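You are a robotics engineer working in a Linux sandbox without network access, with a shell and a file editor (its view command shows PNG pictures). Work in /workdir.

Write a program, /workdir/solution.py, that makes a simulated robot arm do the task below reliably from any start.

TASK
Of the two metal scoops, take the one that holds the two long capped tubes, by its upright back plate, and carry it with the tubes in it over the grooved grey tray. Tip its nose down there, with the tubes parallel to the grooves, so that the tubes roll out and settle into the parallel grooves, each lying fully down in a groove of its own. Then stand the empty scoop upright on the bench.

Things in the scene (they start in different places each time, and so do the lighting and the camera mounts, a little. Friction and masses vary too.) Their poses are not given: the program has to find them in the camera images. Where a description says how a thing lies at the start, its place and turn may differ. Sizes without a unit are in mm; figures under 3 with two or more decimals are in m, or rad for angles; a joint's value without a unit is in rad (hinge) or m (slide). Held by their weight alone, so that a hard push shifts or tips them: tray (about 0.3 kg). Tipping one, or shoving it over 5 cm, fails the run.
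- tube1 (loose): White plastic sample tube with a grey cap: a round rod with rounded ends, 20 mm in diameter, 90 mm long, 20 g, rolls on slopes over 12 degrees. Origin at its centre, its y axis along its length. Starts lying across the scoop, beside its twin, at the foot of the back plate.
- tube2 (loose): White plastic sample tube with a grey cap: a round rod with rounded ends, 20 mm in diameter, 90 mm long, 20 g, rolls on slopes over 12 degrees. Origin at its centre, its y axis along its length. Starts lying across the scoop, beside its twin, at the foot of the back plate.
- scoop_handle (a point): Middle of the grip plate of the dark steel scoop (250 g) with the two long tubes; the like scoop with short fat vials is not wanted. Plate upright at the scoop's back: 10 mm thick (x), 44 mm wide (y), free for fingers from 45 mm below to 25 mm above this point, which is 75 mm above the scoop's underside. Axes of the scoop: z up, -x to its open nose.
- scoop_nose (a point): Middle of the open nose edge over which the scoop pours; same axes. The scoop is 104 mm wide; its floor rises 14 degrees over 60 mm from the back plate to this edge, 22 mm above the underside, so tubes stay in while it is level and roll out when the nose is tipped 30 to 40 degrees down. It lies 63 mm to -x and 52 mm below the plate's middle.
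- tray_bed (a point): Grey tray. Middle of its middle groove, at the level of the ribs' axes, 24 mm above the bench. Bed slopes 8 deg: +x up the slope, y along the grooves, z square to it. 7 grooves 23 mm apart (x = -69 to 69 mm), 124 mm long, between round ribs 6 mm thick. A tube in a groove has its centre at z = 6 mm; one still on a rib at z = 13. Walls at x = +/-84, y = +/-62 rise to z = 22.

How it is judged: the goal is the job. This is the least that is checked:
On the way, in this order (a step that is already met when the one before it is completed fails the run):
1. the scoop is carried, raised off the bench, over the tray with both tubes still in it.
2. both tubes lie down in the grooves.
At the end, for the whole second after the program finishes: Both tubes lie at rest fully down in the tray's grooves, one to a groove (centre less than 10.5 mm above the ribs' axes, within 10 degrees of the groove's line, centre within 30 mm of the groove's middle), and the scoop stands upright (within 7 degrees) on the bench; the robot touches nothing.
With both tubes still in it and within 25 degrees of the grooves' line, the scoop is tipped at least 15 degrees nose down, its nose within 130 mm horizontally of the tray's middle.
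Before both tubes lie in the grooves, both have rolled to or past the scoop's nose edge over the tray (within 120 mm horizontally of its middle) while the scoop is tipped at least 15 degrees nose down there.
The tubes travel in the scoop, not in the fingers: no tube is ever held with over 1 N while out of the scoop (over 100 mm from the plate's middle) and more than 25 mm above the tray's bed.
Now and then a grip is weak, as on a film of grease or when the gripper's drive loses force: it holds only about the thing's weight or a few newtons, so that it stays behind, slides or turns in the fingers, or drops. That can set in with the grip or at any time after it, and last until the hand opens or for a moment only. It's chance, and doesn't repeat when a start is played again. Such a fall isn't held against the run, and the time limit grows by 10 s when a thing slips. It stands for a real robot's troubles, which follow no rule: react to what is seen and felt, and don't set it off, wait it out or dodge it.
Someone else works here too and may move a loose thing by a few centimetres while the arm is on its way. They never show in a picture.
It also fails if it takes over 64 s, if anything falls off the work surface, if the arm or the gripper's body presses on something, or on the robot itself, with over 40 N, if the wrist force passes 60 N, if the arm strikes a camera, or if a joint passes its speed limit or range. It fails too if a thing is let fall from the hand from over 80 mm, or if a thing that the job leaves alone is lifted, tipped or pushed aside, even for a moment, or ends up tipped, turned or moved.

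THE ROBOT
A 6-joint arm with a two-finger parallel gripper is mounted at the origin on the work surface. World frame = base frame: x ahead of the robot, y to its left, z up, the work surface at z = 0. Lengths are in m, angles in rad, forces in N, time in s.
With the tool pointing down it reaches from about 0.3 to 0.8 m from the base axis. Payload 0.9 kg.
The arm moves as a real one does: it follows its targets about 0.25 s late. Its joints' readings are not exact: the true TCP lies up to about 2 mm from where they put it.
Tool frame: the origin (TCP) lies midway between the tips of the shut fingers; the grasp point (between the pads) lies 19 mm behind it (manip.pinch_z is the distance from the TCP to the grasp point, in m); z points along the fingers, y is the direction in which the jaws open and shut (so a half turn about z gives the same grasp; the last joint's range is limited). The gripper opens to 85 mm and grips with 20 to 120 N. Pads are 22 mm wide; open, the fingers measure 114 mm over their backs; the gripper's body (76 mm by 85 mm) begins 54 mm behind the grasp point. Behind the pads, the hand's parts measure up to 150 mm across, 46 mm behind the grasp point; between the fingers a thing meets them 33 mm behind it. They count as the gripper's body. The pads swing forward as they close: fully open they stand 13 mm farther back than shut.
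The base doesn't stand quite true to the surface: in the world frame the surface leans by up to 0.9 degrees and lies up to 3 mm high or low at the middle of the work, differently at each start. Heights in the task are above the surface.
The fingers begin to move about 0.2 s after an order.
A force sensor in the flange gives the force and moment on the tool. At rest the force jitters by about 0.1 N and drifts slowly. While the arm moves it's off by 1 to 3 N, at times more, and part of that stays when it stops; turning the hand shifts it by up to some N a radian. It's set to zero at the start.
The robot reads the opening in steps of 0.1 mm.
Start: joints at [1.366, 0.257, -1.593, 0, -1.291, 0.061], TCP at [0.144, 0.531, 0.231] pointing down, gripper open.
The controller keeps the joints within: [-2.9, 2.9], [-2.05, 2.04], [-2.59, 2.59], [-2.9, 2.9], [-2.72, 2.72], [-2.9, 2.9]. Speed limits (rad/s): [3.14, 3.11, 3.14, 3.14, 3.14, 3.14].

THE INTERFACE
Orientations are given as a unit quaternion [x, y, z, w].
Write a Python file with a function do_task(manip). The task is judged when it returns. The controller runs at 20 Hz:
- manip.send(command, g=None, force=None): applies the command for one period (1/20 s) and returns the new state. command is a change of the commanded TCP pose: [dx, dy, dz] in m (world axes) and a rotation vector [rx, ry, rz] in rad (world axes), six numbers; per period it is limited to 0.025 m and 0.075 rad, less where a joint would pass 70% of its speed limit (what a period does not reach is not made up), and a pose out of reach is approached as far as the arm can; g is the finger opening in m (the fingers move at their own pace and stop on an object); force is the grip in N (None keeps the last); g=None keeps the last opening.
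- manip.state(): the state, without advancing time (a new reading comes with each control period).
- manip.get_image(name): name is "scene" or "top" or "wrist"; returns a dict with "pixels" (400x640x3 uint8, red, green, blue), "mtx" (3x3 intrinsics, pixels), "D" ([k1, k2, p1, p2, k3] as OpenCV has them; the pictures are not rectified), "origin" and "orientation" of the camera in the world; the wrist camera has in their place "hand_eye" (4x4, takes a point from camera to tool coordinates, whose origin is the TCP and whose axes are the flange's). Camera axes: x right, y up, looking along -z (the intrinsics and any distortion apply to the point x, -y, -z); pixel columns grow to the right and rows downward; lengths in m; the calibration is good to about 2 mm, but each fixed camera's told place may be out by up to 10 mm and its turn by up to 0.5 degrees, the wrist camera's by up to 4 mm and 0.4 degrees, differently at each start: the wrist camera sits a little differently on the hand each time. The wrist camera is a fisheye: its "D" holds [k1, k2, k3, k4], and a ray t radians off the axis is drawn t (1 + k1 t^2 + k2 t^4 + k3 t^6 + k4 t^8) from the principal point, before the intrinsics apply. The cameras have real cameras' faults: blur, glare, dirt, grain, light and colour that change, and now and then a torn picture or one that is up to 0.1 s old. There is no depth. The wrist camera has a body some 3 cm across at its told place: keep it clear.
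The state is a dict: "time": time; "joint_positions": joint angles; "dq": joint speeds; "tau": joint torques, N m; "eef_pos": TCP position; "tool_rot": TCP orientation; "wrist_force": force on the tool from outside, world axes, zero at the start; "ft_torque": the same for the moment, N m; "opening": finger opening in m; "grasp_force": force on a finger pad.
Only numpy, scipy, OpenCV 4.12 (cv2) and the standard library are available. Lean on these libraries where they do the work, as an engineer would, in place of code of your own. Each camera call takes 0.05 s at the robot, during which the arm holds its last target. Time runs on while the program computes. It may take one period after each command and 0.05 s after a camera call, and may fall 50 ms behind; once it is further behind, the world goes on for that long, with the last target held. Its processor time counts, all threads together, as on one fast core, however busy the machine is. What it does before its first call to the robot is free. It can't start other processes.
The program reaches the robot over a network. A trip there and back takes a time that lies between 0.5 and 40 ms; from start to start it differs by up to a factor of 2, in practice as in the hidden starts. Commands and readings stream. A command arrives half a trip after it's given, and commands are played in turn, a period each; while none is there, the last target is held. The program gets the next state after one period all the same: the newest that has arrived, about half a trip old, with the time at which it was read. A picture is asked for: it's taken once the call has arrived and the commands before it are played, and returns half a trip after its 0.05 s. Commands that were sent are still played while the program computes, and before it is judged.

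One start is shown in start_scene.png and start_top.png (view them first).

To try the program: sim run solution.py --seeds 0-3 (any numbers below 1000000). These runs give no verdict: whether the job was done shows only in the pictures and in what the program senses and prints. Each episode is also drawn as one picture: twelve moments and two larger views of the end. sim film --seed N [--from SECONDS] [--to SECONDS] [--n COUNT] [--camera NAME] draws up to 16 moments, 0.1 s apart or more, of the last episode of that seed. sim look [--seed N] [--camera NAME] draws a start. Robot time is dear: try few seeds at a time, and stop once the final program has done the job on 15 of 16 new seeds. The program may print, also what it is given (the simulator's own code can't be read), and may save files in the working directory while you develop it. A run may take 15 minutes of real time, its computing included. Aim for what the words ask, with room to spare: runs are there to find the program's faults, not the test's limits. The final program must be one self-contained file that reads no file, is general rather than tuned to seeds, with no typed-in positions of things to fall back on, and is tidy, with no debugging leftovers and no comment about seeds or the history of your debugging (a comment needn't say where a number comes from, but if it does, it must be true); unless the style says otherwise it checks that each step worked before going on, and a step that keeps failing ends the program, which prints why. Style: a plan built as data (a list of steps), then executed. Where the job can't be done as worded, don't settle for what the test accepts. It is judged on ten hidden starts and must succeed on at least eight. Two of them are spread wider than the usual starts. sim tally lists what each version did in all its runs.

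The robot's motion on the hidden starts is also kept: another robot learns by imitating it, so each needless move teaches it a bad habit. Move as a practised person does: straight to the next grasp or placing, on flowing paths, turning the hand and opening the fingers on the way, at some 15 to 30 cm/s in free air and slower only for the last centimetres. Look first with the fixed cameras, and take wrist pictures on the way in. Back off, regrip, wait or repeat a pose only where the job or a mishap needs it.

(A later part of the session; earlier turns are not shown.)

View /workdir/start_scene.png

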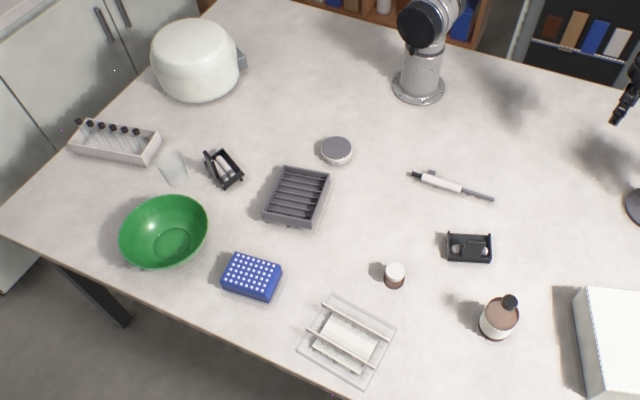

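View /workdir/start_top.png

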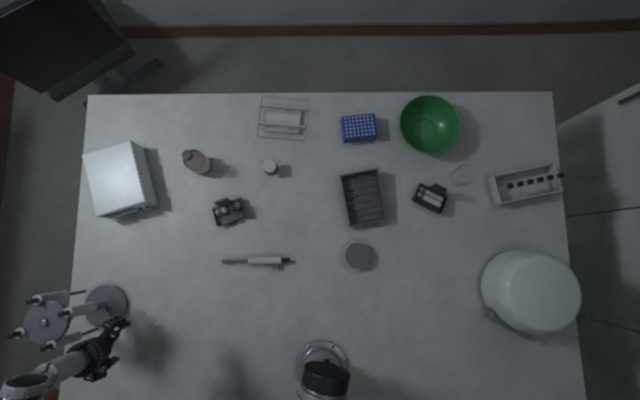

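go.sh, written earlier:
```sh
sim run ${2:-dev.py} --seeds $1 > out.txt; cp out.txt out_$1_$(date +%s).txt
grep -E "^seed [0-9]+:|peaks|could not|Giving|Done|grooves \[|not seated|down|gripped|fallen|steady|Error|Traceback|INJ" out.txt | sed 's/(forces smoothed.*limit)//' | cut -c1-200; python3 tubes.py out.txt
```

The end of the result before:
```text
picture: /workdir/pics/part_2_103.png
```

```bash
cd /workdir && sh go.sh 103 >/dev/null; grep -vE "^ +->" out.txt | cut -c1-170 | head -120
```

```bash
cd /workdir && cat t3.py; cat t8.py; ls data | wc -l; ls out_*
```

```text
seed 103: ran (16.77 s, 0.68 s of it while the program computed)
  peaks (forces smoothed over 0.04 s; joint_speed as a share of its limit): {'wrist_N': 6.75, 'joint_speed': 0.26}; upsets: ['tray was moved 18 mm at 7.1 s']
  printed:
    scoop (586.8 197.4 -0.2 | 0.0 -0.0 7.7) tray (593.1 -134.2 23.9 | -0.0 -8.0 12.0)
    3.27 scoop 0.82 0.91 v0.21 (583.9 192.7 -4.7 | 0.4 -0.6 7.6) tool (474.6 281.0 186.9 | -179.9 -0.0 -43.1)
    3.58 scoop 0.83 0.92 v0.21 (591.7 181.0 -5.1 | 0.1 -0.6 3.8) tool (523.5 245.5 180.3 | -179.7 -0.0 -60.2)
    3.88 scoop 0.89 0.97 v0.14 (583.1 196.4 -4.0 | -0.1 -0.1 8.1) tool (564.1 208.3 169.2 | -179.6 0.1 -75.7)
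    4.18 scoop 0.95 0.97 v0.09 (582.7 199.0 -4.4 | 0.1 -0.2 8.1) tool (581.1 192.5 146.4 | -179.2 0.2 -82.5)
    tubes [1.24 0.68 1.06 1.  ]
    4.48 scoop 0.97 0.98 v0.07 (582.8 199.2 -3.0 | 0.0 -0.0 8.1) tool (583.5 192.4 119.0 | -179.6 0.1 -83.4)
    4.79 scoop 0.96 0.97 v0.09 (582.8 198.6 -3.4 | 0.1 -0.1 8.2) tool (583.3 196.7 98.8 | -179.8 -0.1 -82.2)
    gripped 0.93 [ 0.1  1.4 -0.1 -0.  -0.3 -1.5] [0.5 0.9 0.7 0.  0.  0. ]
    5.84 held 0.95 False [  0.1  -0.   -0.8   0.  -12.4  -0.2] 0.009504 41 [-4.5  0.1  6.6] tilt 0.1
    6.15 held 0.95 False [  0.   -0.   -0.7   0.  -12.6  -0.2] 0.009504 40 [-5.4 -0.  -4.8] tilt 0.1
    6.45 held 0.95 False [  0.   -0.   -0.6   0.  -12.   -0.1] 0.009504 40 [-3.9  1.7 -4.3] tilt 0.2
    6.75 held 0.95 False [ -0.   -0.   -0.6   0.  -13.2  -0.1] 0.009504 40 [-6.2 -0.8 -3. ] tilt 0.1
    7.06 held 0.95 False [ -0.   -0.   -0.6   0.  -13.2  -0.1] 0.009504 40 [-5.2  2.9 -3.4] tilt 0.3
    7.36 held 0.95 False [  0.    0.   -0.6   0.  -12.5  -0. ] 0.009504 40 [-2.4  0.3 -3.5] tilt 0.2
    7.66 held 0.83 False None 0.009504 40 [-4.8 -0.5 -2.7] tilt 0.4
    7.66 tray 0.59 0.73 v0.24 (590.3 -156.4 19.7 | -0.3 -8.0 12.6) tool (617.4 -23.7 134.1 | -179.6 -0.1 -79.2)
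    7.96 held 0.79 False None 0.009504 40 [-3.1 -1.3 -2.9] tilt 0.4
    7.96 tray 0.64 0.76 v0.17 (589.5 -153.8 18.5 | -0.2 -7.5 12.8) tool (627.1 -91.4 133.7 | -179.6 -0.2 -78.4)
    8.27 held 0.73 False None 0.009504 40 [-4.6 -1.3 -4.2] tilt 2.0
    8.27 tray 0.80 0.88 v0.09 (590.2 -154.8 20.7 | 0.1 -8.1 12.5) tool (629.4 -125.1 125.3 | -178.0 -0.2 -77.9)
    8.53 held 0.76 False None 0.009504 40 [-3.9  0.3 -3. ] tilt 4.3
    8.53 tray 0.78 0.88 v0.02 (590.1 -155.6 19.1 | -0.0 -8.1 12.7) tool (624.4 -134.6 115.1 | -175.7 -0.2 -77.4)
    8.83 held 0.82 False None 0.009504 40 [-4.5  0.7 -4.7] tilt 5.6
    8.83 tray 0.84 0.93 v0.02 (590.0 -155.1 20.0 | -0.0 -8.1 12.6) tool (623.6 -140.2 112.1 | -174.4 -0.1 -77.3)
    9.14 held 0.83 False None 0.009504 40 [-5.2  0.8 -4.2] tilt 6.1
    9.14 tray 0.84 0.93 v0.01 (590.1 -155.3 20.1 | -0.3 -8.1 12.6) tool (623.5 -145.6 111.6 | -173.9 -0.1 -77.4)
    9.44 held 0.86 False None 0.009504 40 [-5.4 -0.4 -5. ] tilt 8.4
    10.59 held 0.73 False None 0.009504 42 [-5.1 -0.  -5. ] tilt 30.0
    grooves [-0.74 -0.72  0.16 -0.38 -2.3  -2.3  -2.3 ] stray 0.73 margin 0.34
    grooves [-0.71 -0.71  0.16 -0.37 -2.3  -2.3  -2.3 ] stray 0.74 margin 0.34
    10.85 held 0.77 False None 0.009504 42 [-5.4 -0.3 -5.1] tilt 30.9
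    grooves [-0.75 -0.71  0.16 -0.23 -2.3  -2.3  -2.3 ] stray 0.75 margin 0.48
    10.95 held 0.80 False None 0.009504 42 [-5.1 -0.1 -4.8] tilt 31.0
    11.25 held 0.76 False None 0.009504 42 [-5.2 -1.1 -5.5] tilt 29.9
    11.56 held 0.87 False None 0.009504 42 [-5.  -1.4 -3.7] tilt 23.0
    11.86 held 0.80 False None 0.009504 42 [-4.2 -2.4 -6.2] tilt 15.8
    12.16 held 0.85 False [ 1.7  0.1 -0.6  0.  -0.8 -0.1] 0.009504 42 [-3.  -0.3 -4.1] tilt 11.3
    12.47 held 0.88 True [ 0.   0.1 -0.4 -0.  -6.2  0.3] 0.009504 42 [-3.   1.4 -3.4] tilt 7.0
    12.77 held 0.86 True [-0.1  0.2  0.5 -0.1 -5.3  0.2] 0.009504 42 [-4.4  0.6 -4.2] tilt 2.8
    down [ 0.2  0.2  0.8 -1.1 -0.4  0.1] [-5.3 -0.6 -3.6]
    15.37 scoop 0.97 0.97 v0.05 (581.3 198.6 -3.8 | 0.1 -0.3 8.2) tool (583.9 199.9 112.8 | -179.8 -0.1 -81.8)
    Done: the tubes lie in the grooves and the scoop stands on the bench.
    LOG /workdir/data/r_1799217635787333475.pkl
seed 103 drawn, picture: /workdir/pics/film_55_103.png
1 run
```

```text
from show import *
exec(open('dev.py').read())
def views(k,t0,t1):
    for e in L(k):
        if e[0]=='image' and e[1]=='wrist' and t0<e[4]['time']<t1:
            v=View(e[2],e[4]['opening']);v.place(pose_from_quat(e[3]['eef_pos'],e[3]['tool_rot']));v.px=e[2]['pixels'];v.speed=0;v.t=e[4]['time'];yield v
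def draw(v,items,x0=150,y0=110,w=320,h=220,z=2):
    im=cv2.resize(v.px[y0:y0+h,x0:x0+w,::-1],None,fx=z,fy=z,interpolation=cv2.INTER_CUBIC);im=(255*(im/np.percentile(im,95)).clip(0,1)**.8).astype(np.uint8)
    for sh,T in items:
        p,n,m=v.edges(sh,T);p=p[m]
        if len(p):
          for q in v.project(apply(T,p)): cv2.circle(im,tuple(np.round((q-[x0,y0]+.5)*z-.5).astype(int)),1,(0,0,255),-1)
    return im
def P(x,y,z,a,b,c): return pose(np.array([x,y,z])*MM,Rotation.from_euler('xyz',[a,b,c],degrees=True).as_rotvec())
if __name__=='__main__':
  out=[]
  for k,S,Tr in((-2,P(565.8,-309,-1,.1,-.3,13.6),P(447,71,21,0,-8,-16.3)),(-3,P(498.9,-310.3,-6,.2,-.7,-17),P(508.6,64,22,0,-8,-14)),(-1,P(429.8,-305,-.8,0,0,-.6),P(593.2,14.8,23.1,0,-8,15.8))):
    v=next(views(k,6.4,6.7));H=inv(v.base)@S;v.place(np.eye(4));q,H=refine(v,SCOOP,H,H,JUST_GRIPPED,(4,2,2));out.append(draw(v,[(SCOOP,H)],240,130,213,147,3)[:440,:639].repeat(1,0));out[-1]=cv2.resize(out[-1],(640,440))
    for v in views(k,9.0,9.6):
        v.carried.append((SCOOP,H));s=Sighting(TRAY,TRAY_BED,Tr);s.doubt=1;s.update(v,0);out.append(draw(v,[(TRAY,s.pose)],190))
  cv2.imwrite('pics/o.png',np.vstack([np.hstack(out[i:i+3]) for i in(0,3,6)]))
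from t6 import *
import time,io,contextlib
for k,S,Tr in cases:
    H=None;done=False;ss=Sighting(SCOOP,level(S,0)@pose((.008,-.01,0),(0,0,.03)));ts=Sighting(TRAY,level(Tr,0)@pose((.02,-.025,0),(0,0,-.05))@TRAY_BED);o=[]
    for e in L(k):
        if e[0]=='image' and e[1]=='wrist':
            t=time.time();v=View(e[2],e[4]['opening']);v.place(pose_from_quat(e[3]['eef_pos'],e[3]['tool_rot']))
            if e[4]['opening']<.012 and H is None: H=inv(v.base)@S
            with contextlib.redirect_stdout(io.StringIO()):
              if H is None:
                ok=ss.update(v,0);o.append('S%d %s'%(ok,np.round((ss.pose-S)[:3,3]*1e3).astype(int)))
              else:
                done|=lean(v.base@H)>13
                if not done and apart(v.base,Tr)<.16: v.blank(SCOOP,v.base@H);ok=ts.update(v,0);o.append('T%d %s'%(ok,np.round((ts.pose-Tr)[:3,3]*1e3).astype(int)));dt=time.time()-t
    print(k,' '.join(o),'%.3f'%dt)
50
out_103_1799217639.txt
out_16-18_1799217139.txt
out_18_1799217317.txt
out_18_1799217451.txt
out_7-15_1799216314.txt
```

```bash
cd /workdir && cat show.py; cat t11.py; cat > t12.py <<'E'
from t3 import *
vs=list(views(-1,5.3,13))
S=P(582.8,198.6,-3.4,.1,-.1,8.2)
v=vs[0];H=inv(v.base)@S;print(v.t,fmt(H))
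out=[]
for v in vs[:20]:
    v.place(np.eye(4))
    shifts=grid(spread(0.007, 0.0002), [0], [0])
    edge = apply(H, grid(spread(0.003, 0.0005), [0.022 * np.sign(H[0, 1])], [0.1]))
    uv = v.project(edge + shifts[:, None])
    above, on, below = (sample(v.grey, uv + [0, k]).mean(1) for k in (-1.5, 0, 1.5))
    sh = np.abs(on - above) + np.abs(on - below)
    print('%.2f'%v.t,'max %.3f p65 %.3f at %.1f'%(sh.max(),np.percentile(sh,65),shifts[sh.argmax(),0]*1e3))
    im=cv2.resize(v.px[190:300,290:390,::-1],None,fx=3.8,fy=3.8,interpolation=cv2.INTER_CUBIC);im=(255*(im/np.percentile(im,97)).clip(0,1)**.6).astype(np.uint8)
    for q in (uv[0,[0,-1]].tolist()+uv[-1,[0,-1]].tolist()): cv2.circle(im,tuple(np.round((np.array(q)-[290,190]+.5)*3.8-.5).astype(int)),1,(0,0,255),-1)
    out.append(im)
out=out[:20:2]
cv2.imwrite('pics/o.png',np.vstack([np.hstack(out[i:i+5]) for i in(0,5)]))
E
python3 t12.py
```

View /workdir/pics/o.png

```text
import sys,glob,pickle,cv2,numpy as np
def L(k): return pickle.load(open(sorted(glob.glob('data/r_*.pkl'))[k],'rb'))
if __name__=='__main__':
    log=L(int(sys.argv[1]));t0,t1=map(float,sys.argv[2:4]);st=int(sys.argv[4]) if len(sys.argv)>4 else 1
    a=[]
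    for e in log:
        if e[0]=='image' and e[1]=='wrist' and t0<=e[4]['time']<=t1:
            im=e[2]['pixels'][40:340,160:480,::-1].copy();im=(255*(im/max(np.percentile(im,90),1)).clip(0,1)**.7).astype(np.uint8);cv2.putText(im,'%.2f'%e[4]['time'],(5,15),0,.5,(0,0,255));a.append(im)
    a=a[::st][:24];a+=[a[0]*0]*(-len(a)%6)
    cv2.imwrite('pics/o.png',np.vstack([np.hstack(a[i:i+6]) for i in range(0,len(a),6)]))
from t3 import *
import re,io,contextlib
out=[]
for tf in [sorted(glob.glob('out_7-15*'))[0],sorted(glob.glob('out_16-18*'))[0]]:
  for seed,body in re.findall(r'seed (\d+): (.*?)(?=\nseed )',open(tf).read(),re.S):
    log=pickle.load(open(re.search(r'LOG (\S+)',body)[1],'rb'));lines=body.split('\n')
    tr=[re.findall(r'-?[\d.]+',l) for i,l in enumerate(lines) if '->' in l and ' tray ' in lines[i-1]][-1];Tr=P(*map(float,tr))
    ts=[float(lines[i-1].split()[0]) for i,l in enumerate(lines) if 'grooves [' in l and ' held ' in lines[i-1]];H=None
    for e in log:
        if e[0]=='image' and e[1]=='wrist' and any(abs(e[4]['time']-t)<.02 for t in ts):
            v=View(e[2],e[4]['opening']);v.place(pose_from_quat(e[3]['eef_pos'],e[3]['tool_rot']));v.px=e[2]['pixels']
            side=np.sign(v.base[1,0]);v.blank(SCOOP,v.base@inv(pose((0,0,.0543),(0,0,side*np.pi/2))@DOWN))
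            _,T=search(v,TRAY,Tr,square(.012,.001),NO_TURN,200);print(seed,np.round((T-Tr)[:2,3]*1e3));print('   ',two_grooves_filled(v,T),two_grooves_filled(v,Tr))
            if int(seed)>11: im=draw(v,[(TRAY,T)],80 if side>0 else 320,100,240,220,2);cv2.putText(im,seed,(5,25),0,1,(0,0,255),2);out.append(im)
out+=[out[0]*0]*(-len(out)%4)
cv2.imwrite('pics/o.png',np.vstack([np.hstack(out[i:i+4]) for i in range(0,len(out),4)]))
5.7417 (0.5 0.8 54.7 | -179.8 -0.0 -90.0)
5.74 max 0.245 p65 0.088 at -1.0
5.84 max 0.253 p65 0.092 at -1.0
6.15 max 0.252 p65 0.093 at -1.0
6.45 max 0.232 p65 0.090 at -1.0
6.75 max 0.171 p65 0.078 at -1.0
7.06 max 0.131 p65 0.068 at 0.6
7.36 max 0.130 p65 0.062 at 0.6
7.66 max 0.171 p65 0.054 at -0.2
7.96 max 0.191 p65 0.050 at -0.2
8.27 max 0.257 p65 0.059 at -0.2
8.53 max 0.182 p65 0.057 at -0.2
8.83 max 0.168 p65 0.053 at 0.6
9.14 max 0.155 p65 0.050 at 0.6
9.44 max 0.151 p65 0.043 at 0.6
10.59 max 0.189 p65 0.035 at -0.2
10.85 max 0.174 p65 0.035 at -0.2
10.95 max 0.177 p65 0.036 at -0.2
11.25 max 0.190 p65 0.033 at -0.2
11.56 max 0.162 p65 0.034 at -0.2
11.86 max 0.131 p65 0.021 at -0.2
```

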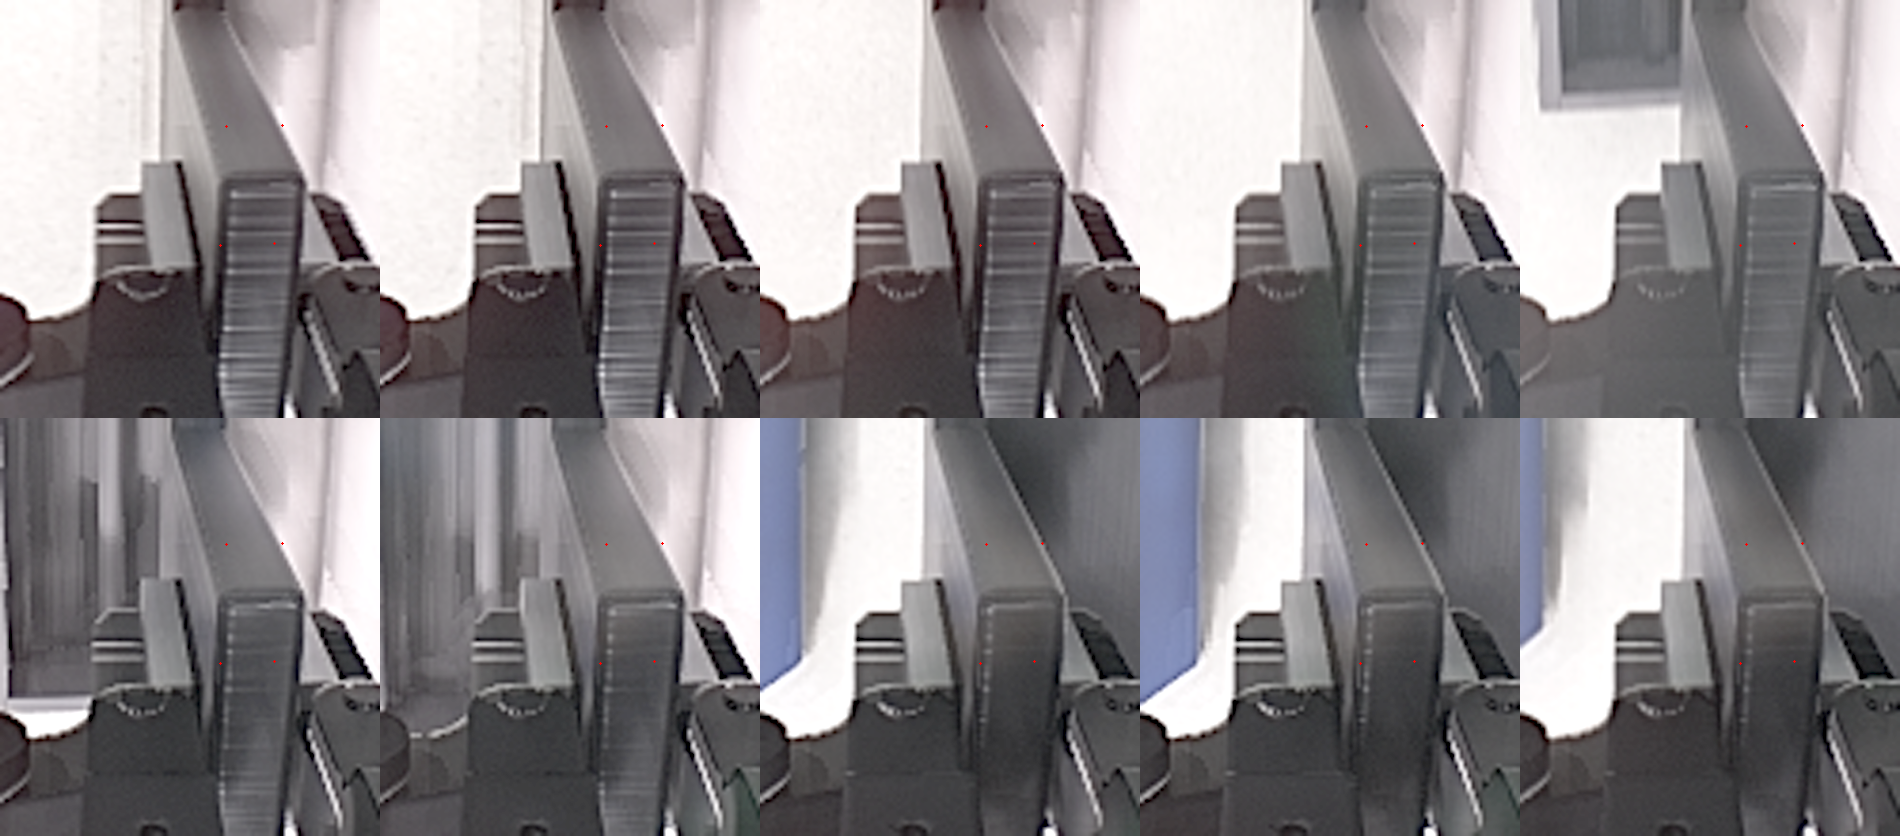

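```bash
cd /workdir && cat > t13.py <<'E'
from t3 import *
import io,contextlib,os
files=sorted(glob.glob('data/r_*.pkl'))
def held_views(k):
    log=pickle.load(open(files[k],'rb'));vs=[];started=False
    for e in log:
        if e[0]=='image' and e[1]=='wrist':
            if .007<e[3]['opening']<.012 and e[3]['grasp_force']>5:
                v=View(e[2],e[4]['opening']);v.px=e[2]['pixels'];v.t=e[4]['time'];v.tool=pose_from_quat(e[3]['eef_pos'],e[3]['tool_rot']);vs.append(v);started=True
            elif started and e[3]['opening']>.02: break
    if not vs: return None,[]
    fits=[]
    for side in(1,-1):
        H=inv(pose((0,0,.0543),(0,0,side*np.pi/2))@DOWN)
        f=Job.fit_held(None,vs[0],H,JUST_GRIPPED,SIDEWAYS,NO_TURN);H[1,3]=f.pose[1,3];fits.append((f.share,H))
    return best_of(fits)[1],vs
if __name__=='__main__':
  for k in range(len(files)):
    H,vs=held_views(k)
    if H is None: continue
    off=plate_top_shift(vs[0],H,grid(spread(0.007,0.0002),[0],[0]));G=None if off is None else pose(off)@H
    a=[];b=[]
    for v in vs:
        s=None if G is None else plate_top_shift(v,G,SLIDES);a.append('.' if s is None else '%d'%round(s[2]*1e3))
        f=Job.fit_held(None,v,H,IN_HAND,SHIFTS,SWINGS);d=difference(H,f.pose)*1e3
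        if f.share>.83 and (abs(d[2])>8 or abs(d[4])>80): b.append('%.1f:%.2f(%d,%d,%d)'%(v.t,f.share,d[0],d[2],d[4]))
    print(k,None if off is None else round(off[0]*1e3,1),' '.join(a[:45]),'|',' '.join(b[:5]),flush=True)
E
python3 t13.py
```

```text
0 None . . . . . . . . . . . . . . . . . . . . . . . . . . . | 
1 -0.4 0 1 1 1 1 1 1 1 1 1 1 0 0 0 0 0 0 1 1 1 1 2 2 1 | 
2 0.5 0 0 1 0 0 0 1 1 1 1 0 1 1 0 -1 -1 1 1 -1 -1 1 1 0 0 | 
3 4.6 0 . 1 1 . . . 1 -1 -1 -1 -1 -1 -1 . . . . . . . . . . | 
4 -1.1 0 0 0 0 0 0 0 0 0 0 -2 -2 -2 2 0 0 0 | 
5 0.4 0 0 0 0 0 0 0 0 0 0 0 0 -1 -1 -1 -1 -1 -1 0 0 | 
6 None . . . . . . . . . . . . . . . . . . . . . . . . . . | 
7 None . . . . . . . . . . . . . . . . . . . . . . . . . . . . . . . . . . . . | 
8 2.2 0 0 0 0 0 0 0 0 1 1 1 1 0 0 0 0 | 
9 0.2 0 0 0 0 0 0 1 1 1 1 0 0 0 0 0 0 0 0 0 1 | 
10 0.5 0 0 0 3 4 3 4 4 4 4 5 5 4 4 4 4 4 4 4 4 | 
11 -1.3 0 0 0 0 0 0 0 0 0 0 0 0 0 1 1 1 1 2 2 1 0 0 | 
12 1.4 0 0 0 0 0 0 0 0 -1 -1 0 0 0 -1 -1 -1 -1 -1 -1 -1 -1 -1 | 
13 0.4 0 0 0 0 0 0 0 0 0 0 0 0 0 . 0 0 0 0 0 -1 | 
14 -0.1 0 0 0 0 0 0 0 -1 -1 -1 -1 -1 -1 0 0 0 0 0 -1 0 0 0 | 
15 -0.6 -1 0 0 0 0 0 0 0 1 0 2 1 1 2 1 0 -1 2 2 0 0 1 1 1 | 
16 -0.1 -1 -1 0 0 0 0 1 2 2 2 2 -1 -1 -1 -1 1 1 | 
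17 None . . . | 
Traceback (most recent call last):
  File "/workdir/t13.py", line 19, in <module>
    H,vs=held_views(k)
         ~~~~~~~~~~^^^
  File "/workdir/t13.py", line 5, in held_views
    log=pickle.load(open(files[k],'rb'));vs=[];started=False
_pickle.UnpicklingError: pickle data was truncated
```

```bash
cd /workdir && cat > t14.py <<'E'
from t13 import *
def new_shift(view, held, shifts):
    edge = apply(held, grid(spread(0.003, 0.0005), [0.022 * np.sign(held[0, 1])], [0.1]))
    uv = view.project(edge + shifts[:, None])
    above, on, below = (sample(view.grey, uv + [0, k]).mean(1) for k in (-1.5, 0, 1.5))
    sharpness = np.abs(on - above) + np.abs(on - below)
    sharp = sharpness > max(0.4 * sharpness.max(), 8 * np.percentile(sharpness, 30))
    if not sharp.any():
        return None
    row = uv[:, 0, 1]
    peak = sharp & (row < row[sharp].min() + 4)
    return np.average(shifts[peak], axis=0, weights=sharpness[peak])
if __name__=='__main__':
  for k in range(len(files)):
    try: H,vs=held_views(k)
    except Exception: continue
    if H is None: continue
    for name,f in(('old',plate_top_shift),('new',new_shift)):
      off=f(vs[0],H,grid(spread(0.007,0.0002),[0],[0]));G=None if off is None else pose(off)@H
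      a=[]
      for v in vs:
        s=None if G is None else f(v,G,SLIDES);a.append('.' if s is None else '%d'%round(s[2]*1e3))
      print(k,name,None if off is None else round(off[0]*1e3,1),' '.join(a[:45]))
    b=[]
    for v in vs:
        f=Job.fit_held(None,v,H,IN_HAND,SHIFTS,SWINGS);d=difference(H,f.pose)*1e3
        if f.share>.83 and (abs(d[2])>8 or abs(d[4])>80): b.append('%.1f:%.2f(%d,%d,%d)'%(v.t,f.share,d[0],d[2],d[4]))
    if b: print('      outline',' '.join(b[:6]),flush=True)
E
python3 t14.py
```

```text
0 old None . . . . . . . . . . . . . . . . . . . . . . . . . . .
0 new None . . . . . . . . . . . . . . . . . . . . . . . . . . .
1 old -0.4 0 1 1 1 1 1 1 1 1 1 1 0 0 0 0 0 0 1 1 1 1 2 2 1
1 new 0.1 1 1 1 1 1 1 1 1 1 1 1 1 1 1 1 1 1 1 1 1 1 1 1 1
2 old 0.5 0 0 1 0 0 0 1 1 1 1 0 1 1 0 -1 -1 1 1 -1 -1 1 1 0 0
2 new 1.0 0 0 0 0 0 0 0 0 0 0 0 0 0 0 0 0 0 0 0 0 0 0 0 0
3 old 4.6 0 . 1 1 . . . 1 -1 -1 -1 -1 -1 -1 . . . . . . . . . .
3 new 4.6 0 1 1 1 1 1 1 1 1 1 -1 1 1 -1 . . . . . . . -2 . .
4 old -1.1 0 0 0 0 0 0 0 0 0 0 -2 -2 -2 2 0 0 0
4 new -1.0 0 0 0 0 0 0 0 0 0 0 1 3 2 2 1 0 0
5 old 0.4 0 0 0 0 0 0 0 0 0 0 0 0 -1 -1 -1 -1 -1 -1 0 0
5 new 0.4 0 0 0 0 0 0 0 1 1 0 0 0 0 0 0 0 0 0 1 0
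6 old None . . . . . . . . . . . . . . . . . . . . . . . . . .
6 new -1.4 0 3 3 3 3 0 0 0 0 3 3 3 3 3 3 3 0 3 5 . 5 . 5 5 5 5
7 old None . . . . . . . . . . . . . . . . . . . . . . . . . . . . . . . . . . . .
7 new None . . . . . . . . . . . . . . . . . . . . . . . . . . . . . . . . . . . .
8 old 2.2 0 0 0 0 0 0 0 0 1 1 1 1 0 0 0 0
8 new 2.2 0 0 0 0 0 0 0 0 0 0 0 0 0 0 0 0
9 old 0.2 0 0 0 0 0 0 1 1 1 1 0 0 0 0 0 0 0 0 0 1
9 new 0.6 0 0 0 0 0 0 0 0 0 0 0 0 0 0 0 0 0 0 0 0
10 old 0.5 0 0 0 3 4 3 4 4 4 4 5 5 4 4 4 4 4 4 4 4
10 new 0.8 0 0 0 4 4 4 4 4 4 4 4 4 4 4 4 4 4 4 4 4
11 old -1.3 0 0 0 0 0 0 0 0 0 0 0 0 0 1 1 1 1 2 2 1 0 0
11 new -1.4 0 0 0 0 0 1 1 1 1 1 2 2 2 2 3 3 3 3 3 4 1 1
12 old 1.4 0 0 0 0 0 0 0 0 -1 -1 0 0 0 -1 -1 -1 -1 -1 -1 -1 -1 -1
12 new 1.5 0 0 0 0 0 0 -1 -1 -1 0 -1 0 -1 0 0 0 0 0 0 0 0 0
13 old 0.4 0 0 0 0 0 0 0 0 0 0 0 0 0 . 0 0 0 0 0 -1
13 new 0.6 0 0 0 0 0 0 0 0 0 0 0 0 1 1 1 0 0 0 0 0
14 old -0.1 0 0 0 0 0 0 0 -1 -1 -1 -1 -1 -1 0 0 0 0 0 -1 0 0 0
14 new 0.4 0 0 0 0 0 0 0 0 0 0 0 0 0 0 0 0 0 0 0 0 0 0
15 old -0.6 -1 0 0 0 0 0 0 0 1 0 2 1 1 2 1 0 -1 2 2 0 0 1 1 1
15 new -0.7 2 2 2 2 2 2 2 2 3 3 3 3 3 3 3 2 4 2 3 3 3 3 3 2
16 old -0.1 -1 -1 0 0 0 0 1 2 2 2 2 -1 -1 -1 -1 1 1
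16 new -0.1 0 0 0 0 1 2 3 2 2 2 2 -1 -1 -1 2 4 2
17 old None . . .
17 new 1.3 0 0 -1
19 old 1.9 0 0 1 0 0 1 1 1 2 16 16 16 16 16 17 16 17
19 new 2.2 0 0 0 1 1 1 1 0 0 16 15 16 16 15 15 15 15
      outline 10.8:0.85(14,-29,6) 11.4:0.87(16,-31,14)
20 old -0.2 0 0 -1 0 0 0 -1 0 0 0 0 1 1 1 27 27 27 27 27 27 27 27 27 27 26 26 27 27 27 27 28 28 27 27
20 new 0.4 0 0 -1 0 0 0 0 0 0 0 0 0 0 0 25 25 25 25 25 25 25 25 25 25 25 25 25 26 25 26 25 25 25 26
      outline 23.6:0.83(-2,32,2) 24.2:0.90(-2,32,-8) 24.3:0.90(-2,32,-8) 24.6:0.90(-2,32,-7) 24.9:0.90(-2,32,-7)
21 old -0.7 0 0 0 -1 -1 -1 -1 -1 -1 0 0 0 0 0 0 -1 0 0 -1 -1
21 new -0.9 0 0 0 0 1 1 1 1 1 1 1 1 1 1 1 4 5 4 2 1
22 old -0.1 -1 -1 0 0 0
22 new -0.1 0 0 0 0 0
23 old 2.2 0 0 0 0 0 0 0 0 1 32 33 33 31 31 31 31 31 31 31 31 31 32
23 new 2.2 0 0 0 0 0 0 0 0 0 32 32 32 32 32 32 32 31 31 31 31 32 31
      outline 9.4:0.86(10,-16,-18) 9.5:0.86(10,-16,-18) 9.9:0.86(10,-16,-17) 13.6:0.94(4,22,5)
24 old 0.2 1 1 1 1 2 1 1 1 1 2 2 2 2 2 35 35 35 35 35 35 7 7 7 7 7 33 34 34 34 7 34 34 34 35 31
24 new 1.1 0 0 0 0 0 0 1 1 1 1 1 1 0 0 31 31 31 32 31 31 31 31 31 31 31 31 31 31 31 32 31 31 32 32 31
      outline 12.8:0.87(10,-26,-19)
25 old None . . . . . . . . . . . . . . . . . . . . . . . . . . . . . .
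25 new 1.5 0 0 0 0 0 0 0 0 0 0 0 0 0 . . . . . . . . . . . . . . . . .
      outline 9.0:0.88(0,-9,3) 18.1:0.84(7,21,0) 18.2:0.84(7,21,0) 18.8:0.98(11,21,4) 19.1:0.98(11,21,4)
26 old -1.1 0 0 0 0 0 0 0 0 0 0 -2
26 new -1.0 0 0 0 0 0 0 0 0 0 0 3
27 old None . . . . . . . . . . . . . . . . . . . . . . . . .
27 new 0.6 0 . 0 . . . 0 . 0 . 0 . . . . . . . 1 1 1 1 1 1 1
28 old None . . . . . . . . . . . . . . . . . . . . . . . . .
28 new -6.2 11 11 7 13 13 6 6 6 5 5 7 7 9 9 9 11 11 11 9 9 7 6 6 13 6
29 old -2.7 0 0 0 -1 -1 -1 -1 -1 -1 0 0 1 1 1 0 1 1 1 1 1 1 1 1 1 1 1 1 1 1 0 0 0 -1
29 new -2.3 1 0 0 0 0 0 0 0 1 1 1 1 1 1 1 1 1 1 1 1 1 1 1 1 1 1 1 1 1 1 1 1 0
      outline 14.9:0.85(-1,-18,-11)
30 old -2.3 0 0 0 0 -1 -1 -1 0 0 0 0 0 0 0 0 1 1 1 1 1 1 1 1 1 1 1 1 1 1 1 1 1 1 1 1 1 1 1 1 1 1 1 1 1 1
30 new -1.9 0 0 0 0 0 0 -1 -1 0 1 0 1 0 1 1 1 1 1 1 1 1 1 1 1 1 1 1 1 1 1 1 1 1 1 1 1 1 1 1 1 1 1 1 1 1
      outline 15.4:0.84(-1,-17,-8) 15.5:0.83(-1,-17,-7) 17.2:0.83(-1,-11,-8)
31 old -1.3 0 0 0 0 -1 0 0 0 0 0 0 0 0 0 0 1 1 1 1 1 1 1 1 1 1 1 1 1 0 0 0 0 0 0 0 0 0 0 0 0 1 1 1 1 1
31 new -0.9 0 0 0 0 0 0 0 0 0 0 0 0 0 0 0 0 0 0 0 0 0 0 0 0 0 0 0 1 1 1 1 1 1 1 1 1 1 1 1 1 1 1 0 1 1
      outline 17.1:0.85(-1,-8,-6)
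32 old None . . . . . . . . . . . . . . . . . . . . . . .
32 new None . . . . . . . . . . . . . . . . . . . . . . .
```

```bash
cd /workdir && cat > t15.py <<'E'
from t13 import *
out=[]
for k in (0,6,7,25,27,28,32,3):
    H,vs=held_views(k)
    col=[]
    for v in (vs[0],vs[len(vs)//2]):
        im=cv2.resize(v.px[190:290,290:370,::-1],None,fx=3,fy=3,interpolation=cv2.INTER_CUBIC);im=(255*(im/np.percentile(im,80)).clip(0,1)**.6).astype(np.uint8)
        shifts=grid(spread(0.007, 0.0002), [0], [0])
        edge = apply(H, grid(spread(0.003, 0.0005), [0.022 * np.sign(H[0, 1])], [0.1]))
        uv = v.project(edge + shifts[:, None])
        for q in (uv[0,[0,-1]].tolist()+uv[-1,[0,-1]].tolist()): cv2.circle(im,tuple(np.round((np.array(q)-[290,190]+.5)*3-.5).astype(int)),2,(0,0,255),-1)
        above, on, below = (sample(v.grey, uv + [0, j]).mean(1) for j in (-1.5, 0, 1.5))
        sh = np.abs(on - above) + np.abs(on - below)
        for s,r in zip(sh,uv[:,0,1]): cv2.line(im,(0,int((r-190+.5)*3)),(int(s*200),int((r-190+.5)*3)),(255,0,0))
        cv2.putText(im,str(k),(5,25),0,.8,(0,0,255),2);col.append(im)
    out.append(np.vstack(col))
cv2.imwrite('pics/o.png',np.hstack(out))
E
python3 t15.py
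```

View /workdir/pics/o.png

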